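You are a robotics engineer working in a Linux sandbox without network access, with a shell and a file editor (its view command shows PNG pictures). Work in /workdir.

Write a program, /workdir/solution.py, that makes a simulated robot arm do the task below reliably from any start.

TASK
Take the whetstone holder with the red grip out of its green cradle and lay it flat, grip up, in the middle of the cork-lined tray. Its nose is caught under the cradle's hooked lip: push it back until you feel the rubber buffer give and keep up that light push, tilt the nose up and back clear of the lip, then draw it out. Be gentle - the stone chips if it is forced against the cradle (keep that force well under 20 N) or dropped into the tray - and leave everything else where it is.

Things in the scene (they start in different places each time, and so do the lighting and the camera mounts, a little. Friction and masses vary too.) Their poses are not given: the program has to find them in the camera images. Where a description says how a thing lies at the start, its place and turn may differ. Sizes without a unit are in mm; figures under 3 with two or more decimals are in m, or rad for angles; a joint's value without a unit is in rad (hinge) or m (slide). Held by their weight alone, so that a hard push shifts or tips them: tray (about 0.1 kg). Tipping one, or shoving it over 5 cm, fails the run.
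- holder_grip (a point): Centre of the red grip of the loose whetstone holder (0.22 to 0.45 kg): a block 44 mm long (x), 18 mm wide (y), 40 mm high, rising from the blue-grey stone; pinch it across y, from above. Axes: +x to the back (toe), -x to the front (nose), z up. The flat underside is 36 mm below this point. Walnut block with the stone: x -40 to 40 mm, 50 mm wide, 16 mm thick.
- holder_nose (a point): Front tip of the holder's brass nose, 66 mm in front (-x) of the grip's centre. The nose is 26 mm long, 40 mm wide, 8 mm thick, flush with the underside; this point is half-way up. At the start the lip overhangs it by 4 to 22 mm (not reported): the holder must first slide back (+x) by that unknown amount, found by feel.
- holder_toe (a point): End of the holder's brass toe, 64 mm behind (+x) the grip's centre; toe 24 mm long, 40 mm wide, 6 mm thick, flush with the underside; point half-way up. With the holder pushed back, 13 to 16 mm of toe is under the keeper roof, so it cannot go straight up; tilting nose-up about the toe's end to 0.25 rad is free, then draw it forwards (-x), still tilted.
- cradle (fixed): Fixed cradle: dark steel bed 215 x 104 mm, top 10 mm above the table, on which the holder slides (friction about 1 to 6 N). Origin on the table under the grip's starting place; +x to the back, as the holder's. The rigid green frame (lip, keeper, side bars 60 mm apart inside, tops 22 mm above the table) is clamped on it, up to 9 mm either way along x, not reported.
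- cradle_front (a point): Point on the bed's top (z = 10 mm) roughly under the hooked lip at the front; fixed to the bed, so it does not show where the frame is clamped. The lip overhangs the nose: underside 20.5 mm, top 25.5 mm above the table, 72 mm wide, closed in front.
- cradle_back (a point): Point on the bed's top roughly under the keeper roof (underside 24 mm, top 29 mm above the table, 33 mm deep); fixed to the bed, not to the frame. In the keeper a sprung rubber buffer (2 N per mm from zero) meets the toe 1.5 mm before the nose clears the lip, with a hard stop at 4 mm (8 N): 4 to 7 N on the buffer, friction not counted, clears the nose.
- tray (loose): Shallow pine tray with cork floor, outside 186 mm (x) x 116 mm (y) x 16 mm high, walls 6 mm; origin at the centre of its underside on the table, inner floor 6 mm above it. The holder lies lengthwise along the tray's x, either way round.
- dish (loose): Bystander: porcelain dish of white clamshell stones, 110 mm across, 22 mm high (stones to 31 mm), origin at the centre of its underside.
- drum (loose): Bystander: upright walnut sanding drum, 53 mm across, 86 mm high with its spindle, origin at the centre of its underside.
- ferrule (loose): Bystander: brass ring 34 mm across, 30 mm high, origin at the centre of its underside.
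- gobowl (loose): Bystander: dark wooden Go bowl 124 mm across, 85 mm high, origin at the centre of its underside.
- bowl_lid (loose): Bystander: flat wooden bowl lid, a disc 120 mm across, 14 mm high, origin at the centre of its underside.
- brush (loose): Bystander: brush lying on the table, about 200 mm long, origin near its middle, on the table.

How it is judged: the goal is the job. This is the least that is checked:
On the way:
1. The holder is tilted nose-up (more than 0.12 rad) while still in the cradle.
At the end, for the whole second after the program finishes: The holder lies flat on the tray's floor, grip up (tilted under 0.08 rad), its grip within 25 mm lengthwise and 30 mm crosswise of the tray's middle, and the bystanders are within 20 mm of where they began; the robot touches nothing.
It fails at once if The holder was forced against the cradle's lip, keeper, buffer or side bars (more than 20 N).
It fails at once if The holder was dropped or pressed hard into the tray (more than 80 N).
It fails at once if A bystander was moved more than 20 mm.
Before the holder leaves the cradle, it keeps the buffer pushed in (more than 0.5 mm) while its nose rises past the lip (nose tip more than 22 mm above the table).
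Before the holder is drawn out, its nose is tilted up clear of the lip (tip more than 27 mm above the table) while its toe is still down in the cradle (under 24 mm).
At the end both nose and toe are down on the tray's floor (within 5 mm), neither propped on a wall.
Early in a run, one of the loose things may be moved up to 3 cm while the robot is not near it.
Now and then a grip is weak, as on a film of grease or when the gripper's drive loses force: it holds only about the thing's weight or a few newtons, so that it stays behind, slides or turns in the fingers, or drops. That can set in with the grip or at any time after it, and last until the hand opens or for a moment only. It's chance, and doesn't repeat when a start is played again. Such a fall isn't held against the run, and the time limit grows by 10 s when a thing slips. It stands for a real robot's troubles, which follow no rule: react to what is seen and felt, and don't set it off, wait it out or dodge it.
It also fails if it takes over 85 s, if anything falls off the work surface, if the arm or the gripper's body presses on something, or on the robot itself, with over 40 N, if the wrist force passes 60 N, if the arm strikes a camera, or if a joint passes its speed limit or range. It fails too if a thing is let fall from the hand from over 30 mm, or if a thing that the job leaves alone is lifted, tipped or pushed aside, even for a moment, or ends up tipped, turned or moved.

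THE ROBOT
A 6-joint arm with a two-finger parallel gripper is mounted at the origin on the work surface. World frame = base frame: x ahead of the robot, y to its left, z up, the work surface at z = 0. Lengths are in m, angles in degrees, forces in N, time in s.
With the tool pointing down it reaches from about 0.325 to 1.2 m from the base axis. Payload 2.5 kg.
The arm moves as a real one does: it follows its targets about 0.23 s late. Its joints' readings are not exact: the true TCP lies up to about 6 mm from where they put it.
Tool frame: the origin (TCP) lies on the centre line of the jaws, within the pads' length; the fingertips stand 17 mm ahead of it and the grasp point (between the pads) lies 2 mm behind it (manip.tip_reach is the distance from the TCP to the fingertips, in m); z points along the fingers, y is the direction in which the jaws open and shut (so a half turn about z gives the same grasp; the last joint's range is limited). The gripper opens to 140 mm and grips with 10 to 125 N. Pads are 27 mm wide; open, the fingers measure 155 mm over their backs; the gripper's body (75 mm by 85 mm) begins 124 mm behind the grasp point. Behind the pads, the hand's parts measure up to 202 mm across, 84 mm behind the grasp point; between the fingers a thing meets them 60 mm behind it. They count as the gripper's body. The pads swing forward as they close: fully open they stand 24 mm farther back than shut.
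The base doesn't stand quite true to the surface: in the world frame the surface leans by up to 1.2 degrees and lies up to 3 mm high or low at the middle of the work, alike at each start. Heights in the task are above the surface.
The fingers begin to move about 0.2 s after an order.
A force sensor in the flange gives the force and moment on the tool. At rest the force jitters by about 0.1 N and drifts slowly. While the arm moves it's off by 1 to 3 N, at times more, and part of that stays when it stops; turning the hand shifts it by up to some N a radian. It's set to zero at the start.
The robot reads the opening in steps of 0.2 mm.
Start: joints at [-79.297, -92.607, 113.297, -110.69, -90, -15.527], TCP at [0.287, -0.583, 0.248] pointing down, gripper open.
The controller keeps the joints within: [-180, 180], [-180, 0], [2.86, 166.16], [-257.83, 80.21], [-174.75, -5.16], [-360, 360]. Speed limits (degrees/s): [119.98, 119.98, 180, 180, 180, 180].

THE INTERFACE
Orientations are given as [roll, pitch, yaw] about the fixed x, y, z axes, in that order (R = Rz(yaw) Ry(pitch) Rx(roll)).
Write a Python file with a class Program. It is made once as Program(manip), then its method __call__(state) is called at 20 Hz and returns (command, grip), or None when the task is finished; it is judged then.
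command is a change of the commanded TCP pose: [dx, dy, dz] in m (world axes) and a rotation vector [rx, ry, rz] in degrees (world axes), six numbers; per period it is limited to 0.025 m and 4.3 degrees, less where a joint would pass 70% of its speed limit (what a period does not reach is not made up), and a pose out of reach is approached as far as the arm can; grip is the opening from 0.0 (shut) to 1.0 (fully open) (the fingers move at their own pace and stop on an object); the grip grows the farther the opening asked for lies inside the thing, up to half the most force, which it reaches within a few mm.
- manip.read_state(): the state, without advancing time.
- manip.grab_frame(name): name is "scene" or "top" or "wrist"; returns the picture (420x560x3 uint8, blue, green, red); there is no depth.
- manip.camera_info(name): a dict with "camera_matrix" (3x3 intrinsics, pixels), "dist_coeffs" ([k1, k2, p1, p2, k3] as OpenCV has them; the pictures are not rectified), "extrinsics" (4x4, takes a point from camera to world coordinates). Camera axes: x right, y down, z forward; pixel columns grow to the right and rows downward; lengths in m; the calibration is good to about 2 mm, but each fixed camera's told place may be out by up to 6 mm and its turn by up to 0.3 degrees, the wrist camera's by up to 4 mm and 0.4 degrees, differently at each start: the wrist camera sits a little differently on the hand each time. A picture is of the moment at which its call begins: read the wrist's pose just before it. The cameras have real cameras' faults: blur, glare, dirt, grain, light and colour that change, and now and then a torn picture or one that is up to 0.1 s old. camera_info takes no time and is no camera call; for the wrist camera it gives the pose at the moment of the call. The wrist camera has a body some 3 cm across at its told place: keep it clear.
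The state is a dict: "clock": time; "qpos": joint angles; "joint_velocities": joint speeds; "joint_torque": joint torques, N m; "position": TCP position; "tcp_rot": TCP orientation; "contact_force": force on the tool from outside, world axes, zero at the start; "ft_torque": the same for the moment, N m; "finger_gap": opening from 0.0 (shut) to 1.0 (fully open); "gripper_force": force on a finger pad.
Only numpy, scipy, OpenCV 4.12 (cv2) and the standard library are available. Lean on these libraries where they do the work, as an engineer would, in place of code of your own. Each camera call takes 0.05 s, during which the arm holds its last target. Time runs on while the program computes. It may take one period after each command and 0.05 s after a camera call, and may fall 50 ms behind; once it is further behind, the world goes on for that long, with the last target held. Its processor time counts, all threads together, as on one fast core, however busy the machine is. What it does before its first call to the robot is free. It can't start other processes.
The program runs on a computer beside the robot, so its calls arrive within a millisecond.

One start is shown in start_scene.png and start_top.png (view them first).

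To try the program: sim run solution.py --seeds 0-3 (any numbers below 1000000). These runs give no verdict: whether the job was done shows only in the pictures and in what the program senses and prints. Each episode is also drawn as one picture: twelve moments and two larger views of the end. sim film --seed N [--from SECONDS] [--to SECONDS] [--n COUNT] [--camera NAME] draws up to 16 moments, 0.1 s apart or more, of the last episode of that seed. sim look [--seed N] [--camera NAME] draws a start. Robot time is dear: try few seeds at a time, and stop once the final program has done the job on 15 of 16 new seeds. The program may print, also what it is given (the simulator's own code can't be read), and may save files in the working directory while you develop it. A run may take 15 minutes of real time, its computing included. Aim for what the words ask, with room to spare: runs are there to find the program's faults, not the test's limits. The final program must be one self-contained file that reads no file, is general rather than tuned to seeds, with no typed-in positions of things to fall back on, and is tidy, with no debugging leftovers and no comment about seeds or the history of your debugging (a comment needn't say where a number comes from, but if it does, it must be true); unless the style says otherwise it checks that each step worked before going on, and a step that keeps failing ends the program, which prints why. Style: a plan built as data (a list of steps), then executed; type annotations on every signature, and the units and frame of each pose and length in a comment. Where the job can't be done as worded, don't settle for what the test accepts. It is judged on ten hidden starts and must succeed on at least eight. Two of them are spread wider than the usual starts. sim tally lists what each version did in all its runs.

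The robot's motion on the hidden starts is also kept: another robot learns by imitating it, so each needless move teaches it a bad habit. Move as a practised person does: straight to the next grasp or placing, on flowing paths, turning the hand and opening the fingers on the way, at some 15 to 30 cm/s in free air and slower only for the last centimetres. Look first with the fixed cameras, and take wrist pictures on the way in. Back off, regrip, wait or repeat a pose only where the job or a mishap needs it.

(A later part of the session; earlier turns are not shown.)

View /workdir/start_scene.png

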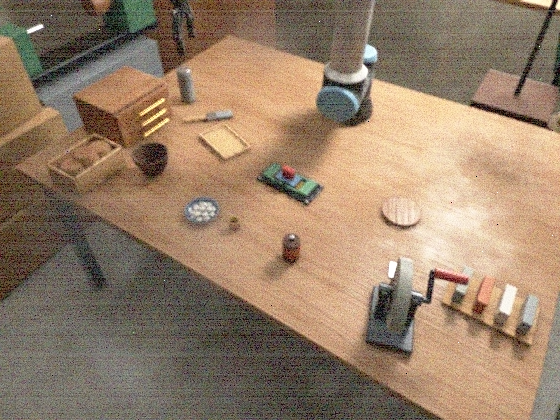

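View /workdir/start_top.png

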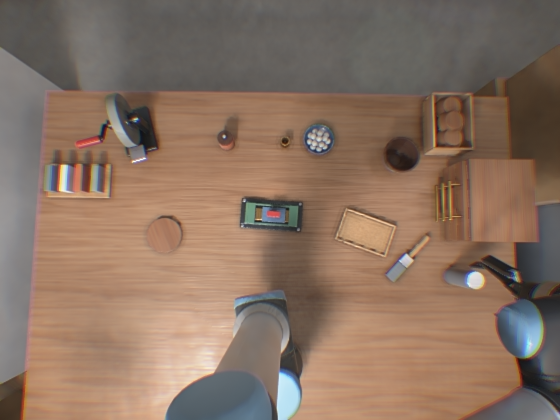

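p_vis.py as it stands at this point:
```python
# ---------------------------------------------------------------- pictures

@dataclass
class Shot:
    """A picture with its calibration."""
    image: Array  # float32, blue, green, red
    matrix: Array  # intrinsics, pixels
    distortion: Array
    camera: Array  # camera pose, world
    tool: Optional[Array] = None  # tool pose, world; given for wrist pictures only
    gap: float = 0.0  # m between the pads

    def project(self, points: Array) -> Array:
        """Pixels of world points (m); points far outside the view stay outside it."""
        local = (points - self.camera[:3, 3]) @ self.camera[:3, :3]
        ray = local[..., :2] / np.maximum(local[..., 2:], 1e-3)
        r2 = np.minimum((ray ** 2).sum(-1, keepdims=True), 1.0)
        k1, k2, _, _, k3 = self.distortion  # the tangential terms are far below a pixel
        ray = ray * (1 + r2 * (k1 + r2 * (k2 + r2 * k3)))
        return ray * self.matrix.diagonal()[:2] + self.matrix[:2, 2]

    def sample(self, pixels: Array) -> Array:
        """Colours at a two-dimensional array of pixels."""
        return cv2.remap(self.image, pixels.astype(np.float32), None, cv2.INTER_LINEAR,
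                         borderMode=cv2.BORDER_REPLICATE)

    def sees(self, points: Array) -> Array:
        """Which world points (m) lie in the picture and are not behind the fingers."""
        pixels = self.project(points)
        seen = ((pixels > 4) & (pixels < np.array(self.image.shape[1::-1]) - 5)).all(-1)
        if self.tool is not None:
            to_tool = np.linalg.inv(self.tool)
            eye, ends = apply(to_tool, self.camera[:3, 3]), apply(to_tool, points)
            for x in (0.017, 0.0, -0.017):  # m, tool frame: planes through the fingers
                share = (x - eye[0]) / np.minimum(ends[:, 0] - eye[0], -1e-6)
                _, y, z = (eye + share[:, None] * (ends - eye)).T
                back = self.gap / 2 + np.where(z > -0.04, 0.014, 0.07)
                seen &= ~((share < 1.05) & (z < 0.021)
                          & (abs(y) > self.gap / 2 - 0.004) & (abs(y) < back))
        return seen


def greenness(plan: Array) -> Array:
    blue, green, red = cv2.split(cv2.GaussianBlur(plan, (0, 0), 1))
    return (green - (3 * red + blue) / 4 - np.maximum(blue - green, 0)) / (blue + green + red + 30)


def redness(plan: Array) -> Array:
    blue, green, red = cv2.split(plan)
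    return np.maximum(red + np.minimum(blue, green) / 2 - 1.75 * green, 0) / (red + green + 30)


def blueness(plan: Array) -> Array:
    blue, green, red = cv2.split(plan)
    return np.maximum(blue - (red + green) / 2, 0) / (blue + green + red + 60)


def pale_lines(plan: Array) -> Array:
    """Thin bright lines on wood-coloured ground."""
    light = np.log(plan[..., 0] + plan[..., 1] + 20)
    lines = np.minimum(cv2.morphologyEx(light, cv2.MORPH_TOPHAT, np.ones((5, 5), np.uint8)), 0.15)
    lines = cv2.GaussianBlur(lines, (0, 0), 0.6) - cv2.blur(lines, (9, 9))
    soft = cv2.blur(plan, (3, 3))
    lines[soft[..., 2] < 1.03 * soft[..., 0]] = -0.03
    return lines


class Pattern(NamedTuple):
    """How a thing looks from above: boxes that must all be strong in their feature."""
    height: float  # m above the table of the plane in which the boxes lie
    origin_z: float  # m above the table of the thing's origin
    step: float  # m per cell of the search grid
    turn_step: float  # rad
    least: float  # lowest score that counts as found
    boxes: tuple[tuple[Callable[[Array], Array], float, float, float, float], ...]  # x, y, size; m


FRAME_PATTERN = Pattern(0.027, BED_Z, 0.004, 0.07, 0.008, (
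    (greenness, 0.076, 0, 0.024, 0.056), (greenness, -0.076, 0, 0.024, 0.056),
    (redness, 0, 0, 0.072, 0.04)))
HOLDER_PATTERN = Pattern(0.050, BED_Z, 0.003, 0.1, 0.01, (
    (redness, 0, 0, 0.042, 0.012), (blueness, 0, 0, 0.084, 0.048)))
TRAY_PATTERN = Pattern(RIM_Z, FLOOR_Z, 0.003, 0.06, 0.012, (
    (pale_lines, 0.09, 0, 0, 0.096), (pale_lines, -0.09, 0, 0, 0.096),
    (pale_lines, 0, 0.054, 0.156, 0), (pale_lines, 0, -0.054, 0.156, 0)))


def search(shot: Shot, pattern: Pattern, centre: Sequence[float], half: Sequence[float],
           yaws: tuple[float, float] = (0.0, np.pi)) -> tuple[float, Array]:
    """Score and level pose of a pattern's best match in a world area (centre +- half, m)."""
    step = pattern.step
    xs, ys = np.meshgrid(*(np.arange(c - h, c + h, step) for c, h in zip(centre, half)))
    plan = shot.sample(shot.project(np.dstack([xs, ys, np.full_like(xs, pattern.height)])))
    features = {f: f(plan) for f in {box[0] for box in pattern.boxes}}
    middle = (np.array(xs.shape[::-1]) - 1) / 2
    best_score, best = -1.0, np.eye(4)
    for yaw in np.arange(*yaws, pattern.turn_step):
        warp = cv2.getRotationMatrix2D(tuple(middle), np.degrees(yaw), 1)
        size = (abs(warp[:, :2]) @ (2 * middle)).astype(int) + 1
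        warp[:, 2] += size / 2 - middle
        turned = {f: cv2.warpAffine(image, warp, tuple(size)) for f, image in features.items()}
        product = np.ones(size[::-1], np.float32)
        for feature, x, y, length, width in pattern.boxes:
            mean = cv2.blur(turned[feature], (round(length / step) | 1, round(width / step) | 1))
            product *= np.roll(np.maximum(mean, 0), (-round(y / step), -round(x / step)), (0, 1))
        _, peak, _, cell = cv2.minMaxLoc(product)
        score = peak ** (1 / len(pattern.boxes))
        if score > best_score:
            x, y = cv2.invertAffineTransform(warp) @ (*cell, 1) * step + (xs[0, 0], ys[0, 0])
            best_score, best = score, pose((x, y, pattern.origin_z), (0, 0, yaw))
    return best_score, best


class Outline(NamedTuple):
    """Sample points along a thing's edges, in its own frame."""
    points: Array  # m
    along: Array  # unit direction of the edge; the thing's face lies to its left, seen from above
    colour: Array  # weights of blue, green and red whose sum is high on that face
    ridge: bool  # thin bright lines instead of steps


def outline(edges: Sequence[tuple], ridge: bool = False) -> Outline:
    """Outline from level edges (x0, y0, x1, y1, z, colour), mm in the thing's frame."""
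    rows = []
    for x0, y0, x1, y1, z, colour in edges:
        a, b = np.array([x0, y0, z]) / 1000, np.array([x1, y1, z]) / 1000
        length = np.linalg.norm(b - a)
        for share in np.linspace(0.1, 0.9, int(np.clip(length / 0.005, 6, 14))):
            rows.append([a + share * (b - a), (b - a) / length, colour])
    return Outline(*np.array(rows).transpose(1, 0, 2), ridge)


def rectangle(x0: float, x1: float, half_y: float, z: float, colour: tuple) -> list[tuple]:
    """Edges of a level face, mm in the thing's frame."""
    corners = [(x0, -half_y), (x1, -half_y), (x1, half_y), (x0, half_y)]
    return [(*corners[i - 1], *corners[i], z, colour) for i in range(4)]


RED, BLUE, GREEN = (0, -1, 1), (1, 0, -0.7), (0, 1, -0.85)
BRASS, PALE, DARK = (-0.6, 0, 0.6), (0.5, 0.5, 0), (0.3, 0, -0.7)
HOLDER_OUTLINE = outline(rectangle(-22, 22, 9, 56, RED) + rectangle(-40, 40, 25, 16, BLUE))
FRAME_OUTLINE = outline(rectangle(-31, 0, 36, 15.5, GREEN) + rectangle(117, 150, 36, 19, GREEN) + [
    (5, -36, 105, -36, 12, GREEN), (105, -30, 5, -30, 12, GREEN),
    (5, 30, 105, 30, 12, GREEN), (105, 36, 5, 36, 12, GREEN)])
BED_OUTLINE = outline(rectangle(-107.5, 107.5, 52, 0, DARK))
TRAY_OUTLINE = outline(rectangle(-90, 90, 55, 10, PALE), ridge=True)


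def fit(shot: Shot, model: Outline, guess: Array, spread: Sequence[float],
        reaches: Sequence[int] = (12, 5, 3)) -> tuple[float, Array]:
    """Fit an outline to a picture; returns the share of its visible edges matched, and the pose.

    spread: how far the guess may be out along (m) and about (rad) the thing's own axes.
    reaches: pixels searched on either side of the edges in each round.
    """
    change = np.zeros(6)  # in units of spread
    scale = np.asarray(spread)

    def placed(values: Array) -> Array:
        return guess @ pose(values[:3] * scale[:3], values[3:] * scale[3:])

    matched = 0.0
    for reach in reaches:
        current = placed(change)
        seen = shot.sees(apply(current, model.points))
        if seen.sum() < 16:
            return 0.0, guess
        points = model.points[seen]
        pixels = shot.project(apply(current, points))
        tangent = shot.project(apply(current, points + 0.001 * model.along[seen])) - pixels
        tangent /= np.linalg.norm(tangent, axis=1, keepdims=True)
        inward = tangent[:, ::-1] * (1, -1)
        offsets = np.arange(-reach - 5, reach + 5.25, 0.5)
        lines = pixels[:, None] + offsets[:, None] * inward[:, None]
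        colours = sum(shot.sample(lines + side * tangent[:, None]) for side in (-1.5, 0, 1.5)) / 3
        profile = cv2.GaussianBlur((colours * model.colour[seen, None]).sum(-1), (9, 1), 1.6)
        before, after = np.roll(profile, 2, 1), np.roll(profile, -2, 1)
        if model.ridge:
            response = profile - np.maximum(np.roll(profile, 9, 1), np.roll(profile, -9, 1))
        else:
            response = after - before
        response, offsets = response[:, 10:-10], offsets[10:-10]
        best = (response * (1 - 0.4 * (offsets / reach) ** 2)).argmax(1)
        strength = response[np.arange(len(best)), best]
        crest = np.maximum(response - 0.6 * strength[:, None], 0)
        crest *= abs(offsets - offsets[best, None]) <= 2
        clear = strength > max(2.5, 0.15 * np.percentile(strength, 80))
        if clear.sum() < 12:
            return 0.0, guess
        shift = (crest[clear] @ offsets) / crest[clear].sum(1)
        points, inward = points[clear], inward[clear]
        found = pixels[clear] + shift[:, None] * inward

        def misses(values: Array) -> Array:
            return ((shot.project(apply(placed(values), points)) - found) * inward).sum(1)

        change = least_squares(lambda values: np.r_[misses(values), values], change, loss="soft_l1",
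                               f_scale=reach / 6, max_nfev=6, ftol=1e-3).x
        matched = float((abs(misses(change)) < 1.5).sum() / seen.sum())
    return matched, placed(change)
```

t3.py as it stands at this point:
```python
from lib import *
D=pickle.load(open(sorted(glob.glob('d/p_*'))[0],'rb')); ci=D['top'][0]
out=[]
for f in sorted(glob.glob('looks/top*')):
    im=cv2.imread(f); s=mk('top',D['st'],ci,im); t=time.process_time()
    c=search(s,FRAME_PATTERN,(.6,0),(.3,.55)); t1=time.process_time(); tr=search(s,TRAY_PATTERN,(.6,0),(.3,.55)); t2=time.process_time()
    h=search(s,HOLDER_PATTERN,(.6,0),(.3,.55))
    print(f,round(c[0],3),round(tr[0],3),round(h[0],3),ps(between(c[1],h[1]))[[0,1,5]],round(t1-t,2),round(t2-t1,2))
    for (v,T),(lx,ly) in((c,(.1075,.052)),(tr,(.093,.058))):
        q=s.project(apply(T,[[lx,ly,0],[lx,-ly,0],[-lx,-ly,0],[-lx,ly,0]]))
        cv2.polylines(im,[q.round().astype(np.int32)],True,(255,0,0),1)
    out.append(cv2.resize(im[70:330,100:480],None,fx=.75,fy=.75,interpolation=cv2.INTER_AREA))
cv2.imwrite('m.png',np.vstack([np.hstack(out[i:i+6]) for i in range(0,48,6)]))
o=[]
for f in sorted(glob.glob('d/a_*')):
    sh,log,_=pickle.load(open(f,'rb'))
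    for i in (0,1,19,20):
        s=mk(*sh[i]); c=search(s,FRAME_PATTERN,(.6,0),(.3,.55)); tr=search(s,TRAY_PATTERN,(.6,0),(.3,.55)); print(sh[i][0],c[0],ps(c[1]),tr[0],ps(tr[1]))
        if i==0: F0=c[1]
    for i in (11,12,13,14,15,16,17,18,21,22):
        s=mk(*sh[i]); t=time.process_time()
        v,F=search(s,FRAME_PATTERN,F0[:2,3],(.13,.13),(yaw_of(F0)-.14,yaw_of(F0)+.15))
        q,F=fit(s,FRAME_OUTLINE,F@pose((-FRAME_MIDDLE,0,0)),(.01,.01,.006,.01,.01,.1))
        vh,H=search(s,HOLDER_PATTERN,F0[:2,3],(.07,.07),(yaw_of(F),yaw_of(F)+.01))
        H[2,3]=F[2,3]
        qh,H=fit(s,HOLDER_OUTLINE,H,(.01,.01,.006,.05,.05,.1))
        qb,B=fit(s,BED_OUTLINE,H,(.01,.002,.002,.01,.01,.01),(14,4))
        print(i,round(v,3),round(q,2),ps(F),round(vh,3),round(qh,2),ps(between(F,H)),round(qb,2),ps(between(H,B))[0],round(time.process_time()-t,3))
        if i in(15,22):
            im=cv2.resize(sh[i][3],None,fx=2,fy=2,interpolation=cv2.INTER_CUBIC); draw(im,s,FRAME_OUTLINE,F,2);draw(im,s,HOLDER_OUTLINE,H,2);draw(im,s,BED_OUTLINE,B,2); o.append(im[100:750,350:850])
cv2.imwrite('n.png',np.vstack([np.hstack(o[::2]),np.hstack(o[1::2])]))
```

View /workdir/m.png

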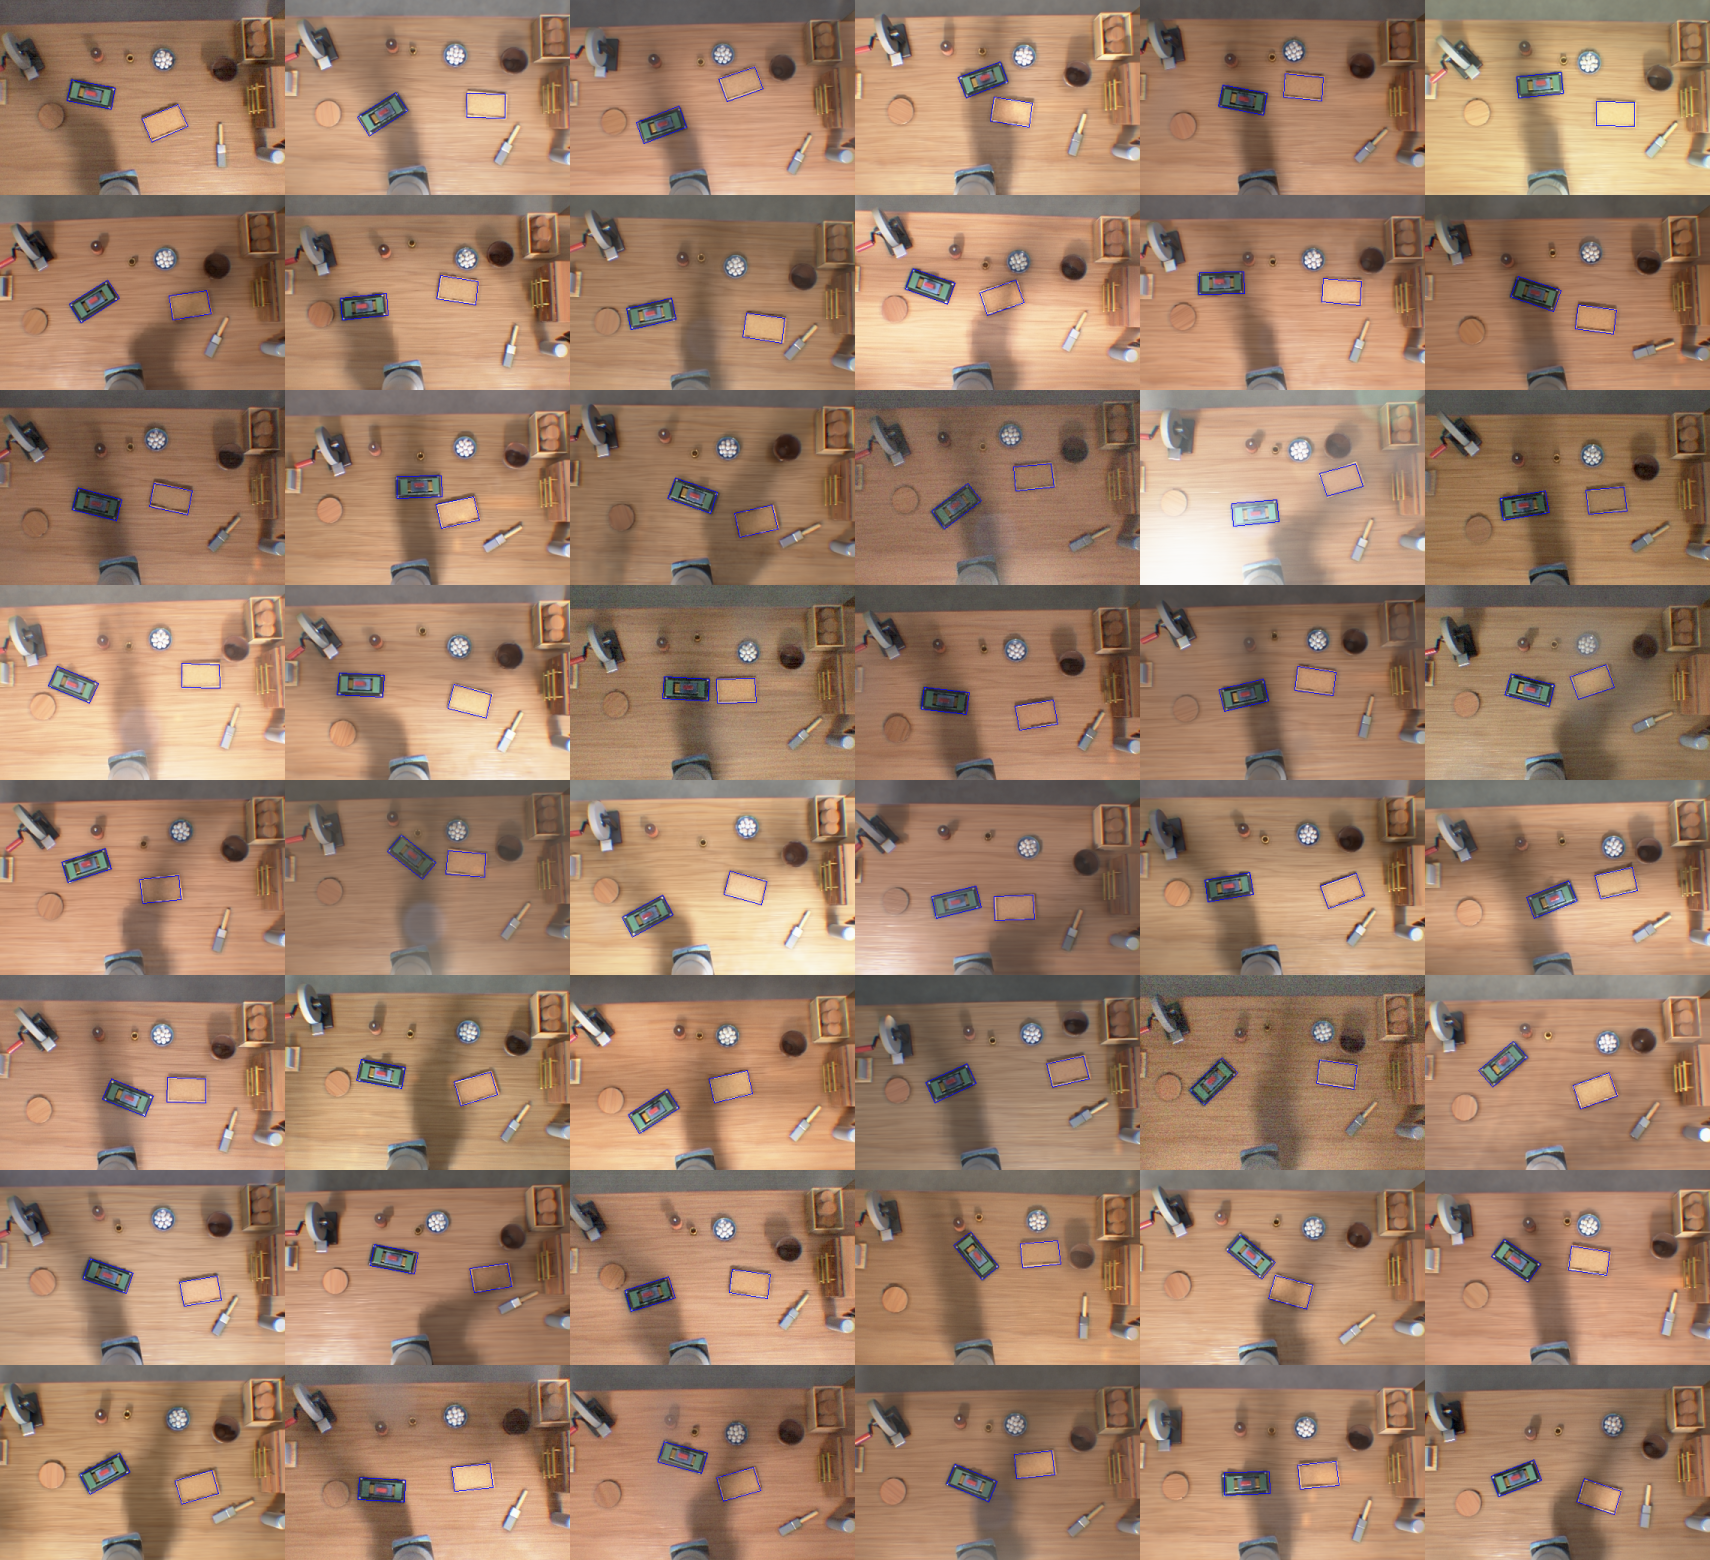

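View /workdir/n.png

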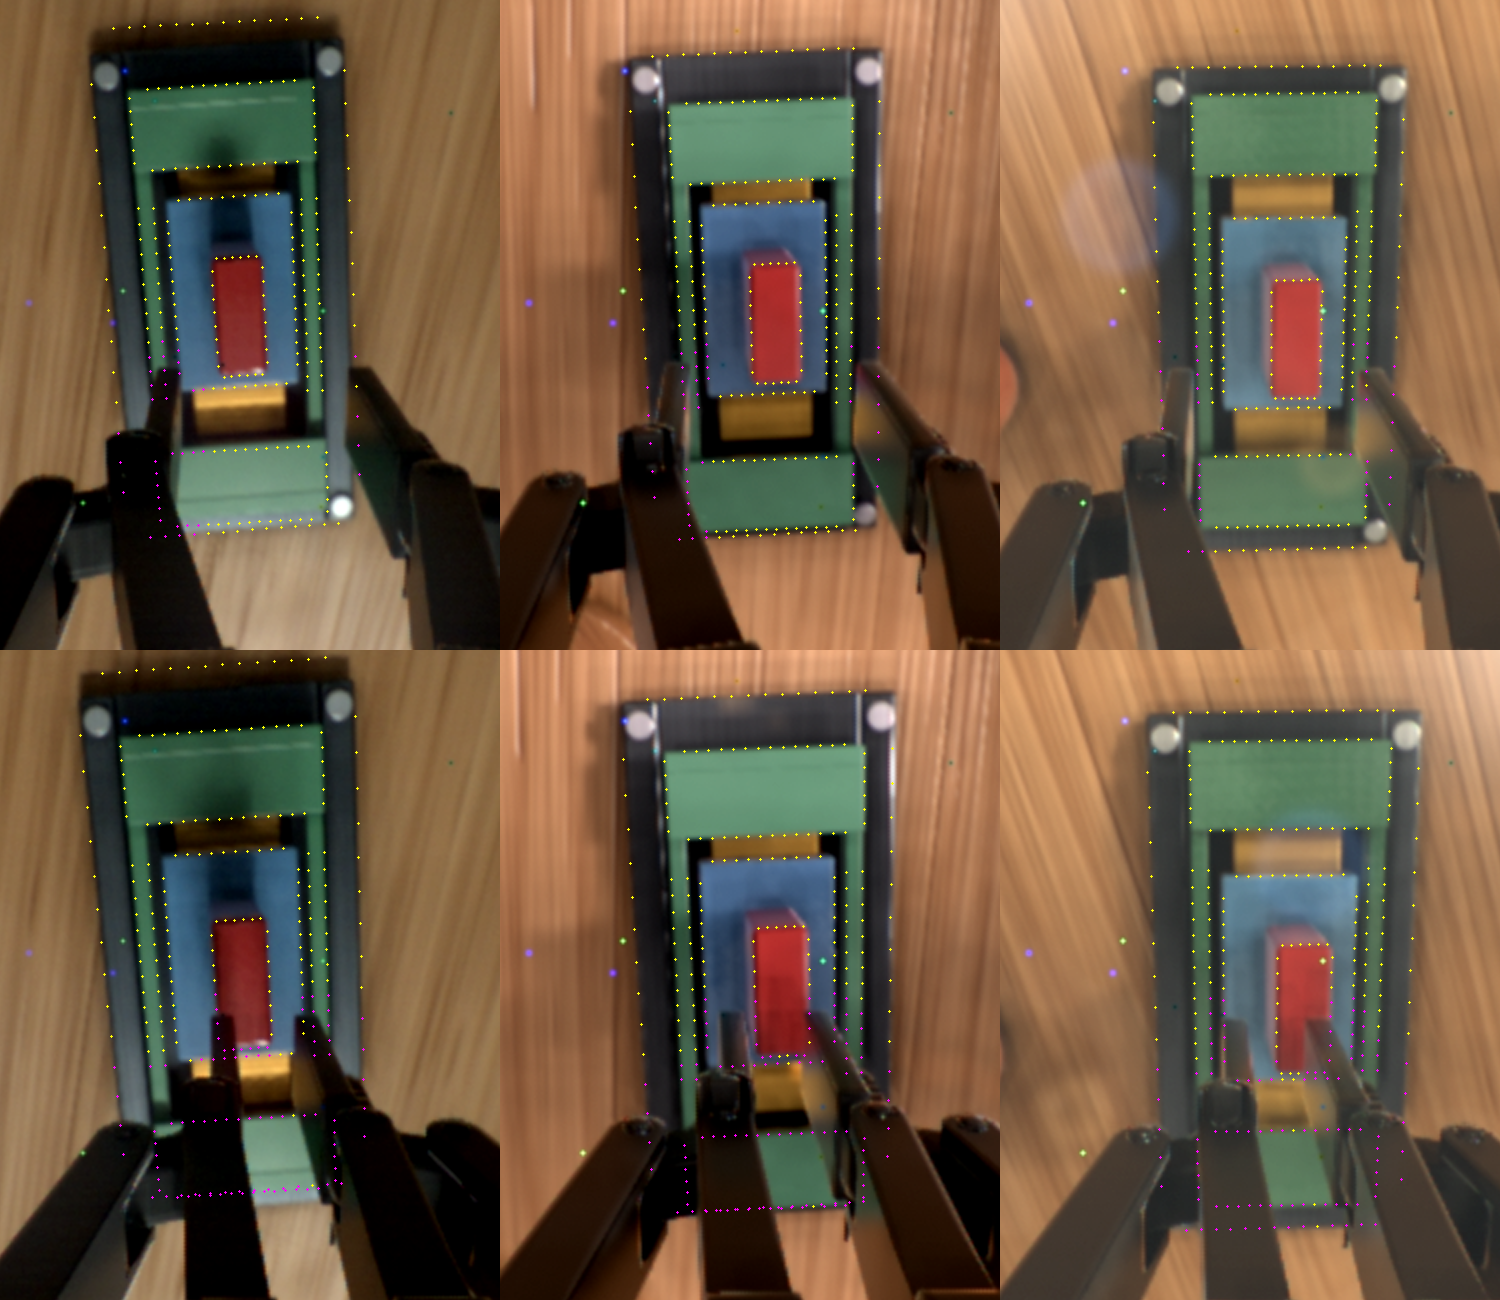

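```bash
cd /workdir; python3 - <<'E'
s=open('p_vis.py').read()
s=s.replace('''        change = least_squares(lambda values: np.r_[misses(values), values], change, loss="soft_l1",
                               f_scale=reach / 6, max_nfev=6, ftol=1e-3).x
''','''        soft = reach / 6  # pixels; larger misses count less and less
        change = least_squares(lambda v: np.r_[soft * np.arcsinh(misses(v) / soft), 0.7 * v],
                               change, max_nfev=6, ftol=1e-3).x
''')
s=s.replace('''BED_OUTLINE = outline(rectangle(-107.5, 107.5, 52, 0, DARK))\n''','')
s=s.replace('''RED, BLUE, GREEN = (0, -1, 1), (1, 0, -0.7), (0, 1, -0.85)
BRASS, PALE, DARK = (-0.6, 0, 0.6), (0.5, 0.5, 0), (0.3, 0, -0.7)''','''RED, BLUE, GREEN, PALE = (0, -1, 1), (1, 0, -0.7), (0, 1, -0.85), (0.5, 0.5, 0)''')
s+='''def bolt_contrast(shot: Shot, holder: Array) -> float:
    """How well the bed's corner bolts show where they belong for a holder at its starting pose.

    The bed reaches farther behind the grip than in front of it, which tells back from front.
    """
    bolts = apply(holder, [(x, y, 0.003) for x in (-0.091, 0.107) for y in (-0.045, 0.045)])
    angles = np.linspace(0, 2 * np.pi, 12, endpoint=False)
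    ring = np.c_[np.cos(angles), np.sin(angles), np.zeros(12)]
    head, around = (shot.sample(shot.project(bolts[:, None] + radius * ring))[..., 0]
                    for radius in (0.002, 0.0075))
    contrast = np.median(head, axis=1) - np.median(around, axis=1)
    return float(contrast[shot.sees(bolts)].sum())


'''
open('p_vis.py','w').write(s)
s=open('t3.py').read()
s=s[:s.index('D=pickle')]+s[s.index('o=[]\nfor f in sorted(glob.glob(\'d/a'):]
s=s.replace("(0,1,19,20)","(0,)").replace("(.01,.01,.006,.01,.01,.1)","(.01,.01,.006,.002,.002,.1)").replace("qb,B=fit(s,BED_OUTLINE,H,(.01,.002,.002,.01,.01,.01),(14,4))","H=levelled(H);H[2,3]=F[2,3]").replace("round(qb,2),ps(between(H,B))[0]","bolt_contrast(s,H),bolt_contrast(s,H@pose(turn=(0,0,np.pi)))").replace(";draw(im,s,BED_OUTLINE,B,2)","")
open('t3.py','w').write(s)
E
OMP_NUM_THREADS=1 python3 t3.py
cat > p_arm.py <<'E'
# ---------------------------------------------------------------- the arm

@dataclass
class Stroke:
    """One smooth move; strokes that overlap in time add up to a flowing path."""
    shift: Array  # m, world
    turn: Array  # rad, rotation vector, world
    duration: float  # s
    time: float  # s since its start, negative while it waits

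    def share(self) -> float:
        """Part done: even speed between two raised-cosine ramps."""
        ramp = min(0.5, self.duration / 2)
        t = float(np.clip(self.time, 0, self.duration))
        edge = min(t, self.duration - t)
        done = edge - ramp / 2 if edge > ramp else (edge - ramp / np.pi * np.sin(np.pi * edge / ramp)) / 2
        done /= self.duration - ramp
        return done if t <= self.duration / 2 else 1 - done


class Arm:
    """The robot's readings and its commanded tool pose (world)."""

    def __init__(self, manip: Any) -> None:
        self.manip = manip
        self.state = manip.read_state()
        self.base = self.tool  # commanded pose without the strokes under way
        self.sent = self.tool  # commanded pose as last sent
        self.strokes: list[Stroke] = []
        self.opening = FULL_GAP  # m asked of the fingers

    @property
    def tool(self) -> Array:
        """Measured tool pose, world."""
        turn = Rotation.from_euler("xyz", self.state["tcp_rot"], degrees=True).as_rotvec()
        return pose(self.state["position"], turn)

    @property
    def gap(self) -> float:
        """Measured opening, m."""
        return self.state["finger_gap"] * FULL_GAP

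    @property
    def force(self) -> Array:
        """Force on the tool, N, world."""
        return np.array(self.state["contact_force"])

    @property
    def goal(self) -> Array:
        """Tool pose (world) at which the strokes under way end."""
        return self.compose([1.0] * len(self.strokes))

    @property
    def time_left(self) -> float:
        """Seconds until the strokes under way end."""
        return max((s.duration - s.time for s in self.strokes), default=0.0)

    def compose(self, shares: Sequence[float]) -> Array:
        """Tool pose (world) with the given part of each stroke done."""
        result = self.base.copy()
        for stroke, share in zip(self.strokes, shares):
            result[:3, 3] += share * stroke.shift
            result[:3, :3] = pose(turn=share * stroke.turn)[:3, :3] @ result[:3, :3]
        return result

    def head_for(self, goal: Array, duration: Optional[float] = None, delay: float = 0.0) -> None:
        """Add a stroke that ends at a tool pose (world); by default at free-air speed."""
        start = self.goal
        shift, turn = goal[:3, 3] - start[:3, 3], rotvec(goal[:3, :3] @ start[:3, :3].T)
        if duration is None:
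            cruise = max(np.linalg.norm(shift) / TRAVEL_SPEED, np.linalg.norm(turn) / TURN_SPEED)
            duration = cruise + 0.5
        self.strokes.append(Stroke(shift, turn, duration, -delay))

    def set_target(self, target: Array) -> None:
        """Drop all strokes and command a tool pose (world) directly."""
        self.base, self.strokes = target.copy(), []

    def command(self) -> Command:
        """Advance the strokes by a period and return the command for it."""
        for stroke in self.strokes:
            stroke.time += PERIOD
        target = self.compose([s.share() for s in self.strokes])
        if self.time_left <= 1e-9:
            self.set_target(target)
        shift = target[:3, 3] - self.sent[:3, 3]
        turn = rotvec(target[:3, :3] @ self.sent[:3, :3].T)
        part = 1 / max(1.0, np.linalg.norm(shift) / 0.022, np.linalg.norm(turn) / np.radians(4))
        self.sent = pose(self.sent[:3, 3] + part * shift,
                         rotvec(pose(turn=part * turn) @ self.sent))
        return np.r_[part * shift, np.degrees(part * turn)], self.opening / FULL_GAP

    def picture(self, name: str) -> Shot:
        """Take a picture with the named camera."""
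        self.state = self.manip.read_state()
        info = self.manip.camera_info(name)
        image = self.manip.grab_frame(name).astype(np.float32)
        return Shot(image, np.array(info["camera_matrix"]), np.array(info["dist_coeffs"]),
                    np.array(info["extrinsics"]), self.tool if name == "wrist" else None, self.gap)


E
cat > x_job.py <<'E'
TRAVEL_SPEED=.28; TURN_SPEED=1.0
GRASP=pose((0,0,.040),(0,np.pi,0))
import pickle,time
class Program:
    def __init__(s,m):
        s.a=Arm(m); s.g=s.run(); s.log=[]; s.shots=[]; s.ph=''
    def pic(s,n):
        st=s.a.manip.read_state(); ci=s.a.manip.camera_info(n); sh=s.a.picture(n); s.shots.append((n,st,ci,sh.image.astype(np.uint8))); return sh
    def wait(s,left=0):
        while s.a.time_left>left+1e-6: yield s.a.command()
    def hold(s,n):
        for _ in range(n): yield s.a.command()
    def run(s):
        a=s.a; sh=s.pic('top'); F=search(sh,FRAME_PATTERN,(.6,0),(.3,.55))[1]
        F=facing(F,-a.tool[:3,0]); H=F@pose((-.005,0,0)); F=F@pose((-FRAME_MIDDLE,0,0))
        a.opening=.05; a.head_for(pose((0,0,.09))@H@GRASP); yield from s.wait(.2)
        a.head_for(pose((0,0,.04))@H@GRASP,1.); yield from s.hold(6)
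        for k in range(3):
            sh=s.pic('wrist')
            if k==0:
                F=search(sh,FRAME_PATTERN,H[:2,3],(.13,.13),(yaw_of(F)-.14,yaw_of(F)+.15))[1]@pose((-FRAME_MIDDLE,0,0))
                H=search(sh,HOLDER_PATTERN,H[:2,3],(.07,.07),(yaw_of(F),yaw_of(F)+.01))[1]
            q,F=fit(sh,FRAME_OUTLINE,levelled(F),(.01,.01,.006,.002,.002,.1)); H[2,3]=F[2,3]
            qh,H=fit(sh,HOLDER_OUTLINE,levelled(H),(.01,.01,.0005,.002,.002,.1))
            a.head_for(pose((0,0,.04))@levelled(H)@GRASP,.5); yield from s.hold(3)
        H=levelled(H); a.head_for(H@GRASP,.8); yield from s.wait(); s.ph='settle'; yield from s.hold(8)
        s.pic('wrist'); s.ph='close'; a.opening=0.; yield from s.hold(20); s.pic('wrist')
        f0=a.force; rel=between(F,H); d=BUFFER_X-TOE_X-rel[0,3]; print('dist',d); s.F,s.H=F,H
        s.ph='lift'; a.head_for(pose((0,0,.0012))@a.goal,.3); yield from s.hold(14)
        s.ph='push'; G=a.goal; ax=H[:3,0]
        a.head_for(pose(ax*(d-.002))@G,.4+d/.03); yield from s.wait()
        s.ph='creep'; x=d-.002
        while x<d+.0045 and (a.force-f0)@ax>-9:
            x+=.0002; a.set_target(pose(ax*x)@G); yield a.command()
        s.ph='rest'; yield from s.hold(8)
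        x=d+.003; a.head_for(pose(ax*x)@G,.2); yield from s.hold(10); s.pic('wrist')
        s.ph='tilt'; G=a.goal; piv=G@np.linalg.inv(GRASP)@pose((TOE_X,0,.003))
        for i in range(1,31):
            u=i/30; u=u*u*(3-2*u); a.set_target(piv@pose(turn=(0,.22*u,0))@np.linalg.inv(piv)@G); yield a.command()
            if np.linalg.norm(a.force-f0)>15: return
        yield from s.hold(8); s.pic('wrist'); s.pic('top'); s.pic('scene')
        s.ph='draw'; a.head_for(pose(-ax*.025)@a.goal,.8); yield from s.wait(); yield from s.hold(4)
        s.ph='up'; a.head_for(pose((0,0,.03))@a.goal,.8); yield from s.wait(); s.pic('wrist')
        s.ph='over'; P=pose(H[:3,3]+[-.13,0,.045],(0,0,yaw_of(H)))@GRASP; a.head_for(P); yield from s.wait(); s.pic('wrist')
        a.head_for(pose((0,0,-.05))@P,.8); yield from s.wait(); yield from s.hold(5); f0=a.force; s.ph='down'
        while a.force[2]-f0[2]<6 and a.goal[2,3]>.03: a.set_target(pose((0,0,-.0003))@a.goal); yield a.command()
        s.ph='stop'; yield from s.hold(10); a.opening=.05; s.ph='open'; yield from s.hold(14); s.pic('wrist')
    def __call__(s,st):
        s.a.state=st; r=next(s.g,None); s.log.append((s.ph,st,s.a.sent.copy()))
        if r is None: pickle.dump((s.shots,s.log,s.F,s.H),open(f'/workdir/d/b_{int(time.time()*1000)}.pkl','wb'))
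        return r
E
cat p_head.py p_vis.py p_arm.py x_job.py > probe3.py; sim run probe3.py --seeds 1-2
```

```text
top 0.04734370437184054 [467.3 284.6  10.    0.    0.  104.3] 0.07334601339564346 [ 447.  -144.9    6.     0.     0.    75.6]
11 0.083 0.94 [487.1 220.7  12.8   0.    0.  103.6] 0.121 0.98 [52.1  0.3  0.  -0.  -0.   0.2] 316.73388671875 -0.3798828125 0.041
12 0.114 1.0 [487.  221.   11.5  -0.    0.  103.7] 0.176 1.0 [52.4  0.3  0.   0.  -0.   0.1] 336.66259765625 -16.00634765625 0.028
13 0.115 1.0 [487.1 221.1  11.4  -0.    0.  103.8] 0.178 1.0 [52.3  0.3  0.   0.  -0.   0.1] 338.677734375 -7.625 0.026
14 0.114 1.0 [487.1 221.   11.3  -0.    0.  103.7] 0.177 1.0 [52.3  0.3  0.   0.  -0.   0. ] 337.08935546875 -10.388671875 0.024
15 0.111 1.0 [487.1 220.9  11.3  -0.    0.  103.7] 0.172 0.99 [52.3  0.4  0.   0.  -0.   0.1] 331.3076171875 4.79052734375 0.028
16 0.107 1.0 [487.2 220.8  11.4  -0.    0.  103.7] 0.166 1.0 [52.3  0.4  0.   0.  -0.   0.1] 318.6708984375 -13.8564453125 0.031
17 0.103 1.0 [487.3 220.8  11.4  -0.    0.  103.7] 0.159 0.97 [52.3  0.4  0.   0.  -0.   0.1] 307.9990234375 10.0341796875 0.03
18 0.103 1.0 [487.3 220.8  11.4  -0.    0.  103.7] 0.159 0.96 [52.3  0.5  0.   0.  -0.   0.2] 308.421875 9.31884765625 0.03
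21 0.108 1.0 [487.2 220.8  11.5  -0.    0.  103.7] 0.171 0.96 [52.2  0.3  0.   0.  -0.  -0. ] 186.97412109375 -19.2509765625 0.025
22 0.108 1.0 [487.2 220.8  11.4  -0.    0.  103.7] 0.172 0.96 [52.1  0.3  0.   0.  -0.  -0. ] 190.287109375 -26.76318359375 0.025
top 0.073404438122374 [450.1 209.1  10.    0.    0.   96.3] 0.07651545758970428 [ 547.  -231.7    6.     0.     0.    82.5]
11 0.116 1.0 [454.6 158.2  13.1  -0.   -0.   94.4] 0.152 0.95 [48.7 -0.5 -0.   0.   0.  -0. ] 227.1787109375 -17.3291015625 0.027
12 0.117 1.0 [454.4 158.7  12.5  -0.   -0.   94.4] 0.167 1.0 [48.6 -0.4 -0.   0.   0.   0. ] 276.75048828125 2.625 0.026
13 0.116 0.99 [454.3 158.7  12.6  -0.   -0.   94.3] 0.164 1.0 [48.6 -0.5 -0.   0.   0.   0.1] 289.49609375 2.76904296875 0.024
14 0.117 1.0 [454.4 158.7  12.4  -0.   -0.1  94.4] 0.165 1.0 [48.6 -0.7 -0.   0.   0.1 -0.3] 303.89306640625 -1.67333984375 0.024
15 0.118 0.99 [454.4 158.6  12.3  -0.   -0.1  94.3] 0.167 1.0 [48.5 -0.4 -0.1  0.   0.1 -0. ] 299.2080078125 1.962890625 0.025
16 0.118 1.0 [454.4 158.5  12.   -0.   -0.1  94.3] 0.164 1.0 [48.8 -0.6 -0.1  0.   0.1 -0.1] 286.931640625 2.6767578125 0.028
17 0.118 0.98 [454.5 158.5  11.9  -0.   -0.1  94.4] 0.165 1.0 [48.7 -0.5 -0.1  0.   0.1 -0. ] 315.4638671875 -0.81787109375 0.029
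18 0.118 0.98 [454.4 158.5  12.   -0.   -0.1  94.4] 0.163 1.0 [48.7 -0.4 -0.1  0.   0.1 -0. ] 317.1240234375 -0.875 0.032
21 0.085 1.0 [454.4 158.5  11.9   0.   -0.   94.4] 0.162 1.0 [48.6 -0.6 -0.  -0.   0.   0.1] 267.73583984375 0.6591796875 0.031
22 0.084 1.0 [454.3 158.5  11.8   0.   -0.   94.4] 0.157 0.98 [48.5 -0.7 -0.  -0.   0.  -0.1] 259.79736328125 3.16455078125 0.027
top 0.08082479765277865 [622.9 206.4  10.    0.    0.   72.2] 0.07397838289919563 [ 659.7 -208.6    6.     0.     0.   110. ]
11 0.092 0.99 [598.1 153.4  14.5  -0.   -0.   73. ] 0.09 0.94 [56.9 -0.2 -0.   0.   0.  -0.3] 188.87548828125 -15.1123046875 0.027
12 0.095 1.0 [598.  153.8  14.   -0.   -0.1  73. ] 0.107 1.0 [57.2 -0.3 -0.1  0.   0.1 -0.3] 233.3388671875 -2.02294921875 0.025
13 0.097 1.0 [598.  153.8  14.1  -0.   -0.1  73. ] 0.109 1.0 [56.9 -0.3 -0.1  0.   0.1 -0.1] 235.27685546875 -0.59228515625 0.026
14 0.094 1.0 [598.  153.7  14.1  -0.   -0.1  72.9] 0.107 1.0 [57.3 -0.2 -0.1  0.   0.1 -0.2] 248.765625 -0.7890625 0.025
15 0.094 0.99 [598.2 153.7  14.2  -0.   -0.1  73. ] 0.096 1.0 [57.2 -0.2 -0.1  0.   0.1 -0.3] 238.25341796875 -1.216796875 0.025
16 0.092 0.99 [598.4 153.7  14.   -0.   -0.1  73.1] 0.098 1.0 [57.4 -0.1 -0.1  0.   0.1 -0.3] 226.13427734375 2.81640625 0.026
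17 0.093 1.0 [598.4 153.6  14.1  -0.   -0.1  73. ] 0.09 1.0 [57.2 -0.1 -0.1  0.   0.1 -0.1] 257.8525390625 -0.8701171875 0.027
18 0.093 1.0 [598.4 153.6  14.   -0.   -0.1  73. ] 0.089 1.0 [57.3 -0.1 -0.1  0.   0.1 -0.2] 266.84716796875 1.4443359375 0.026
21 0.068 1.0 [598.3 153.6  13.5   0.   -0.   72.9] 0.079 1.0 [57.1 -0.  -0.   0.   0.   0.1] 199.20947265625 -2.87158203125 0.024
22 0.068 1.0 [598.2 153.6  13.5   0.   -0.   72.9] 0.086 1.0 [57.2 -0.2 -0.  -0.   0.  -0.2] 188.9833984375 4.453125 0.025
seed 1: ran (21.07 s, 0.07 s of it while the program computed)
  peaks (forces smoothed over 0.04 s; joint_speed as a share of its limit): {'wrist_N': 30.4, 'joint_speed': 0.35}
  printed:
    dist 0.012387005857568065
seed 2: ran (20.8 s, 0.05 s of it while the program computed)
  peaks (forces smoothed over 0.04 s; joint_speed as a share of its limit): {'wrist_N': 24.91, 'joint_speed': 0.28}
  printed:
    dist 0.008027239435095979
seed 1 drawn, picture: /workdir/pics/film_7_1.png
seed 2 drawn, picture: /workdir/pics/film_7_2.png
2 run
```

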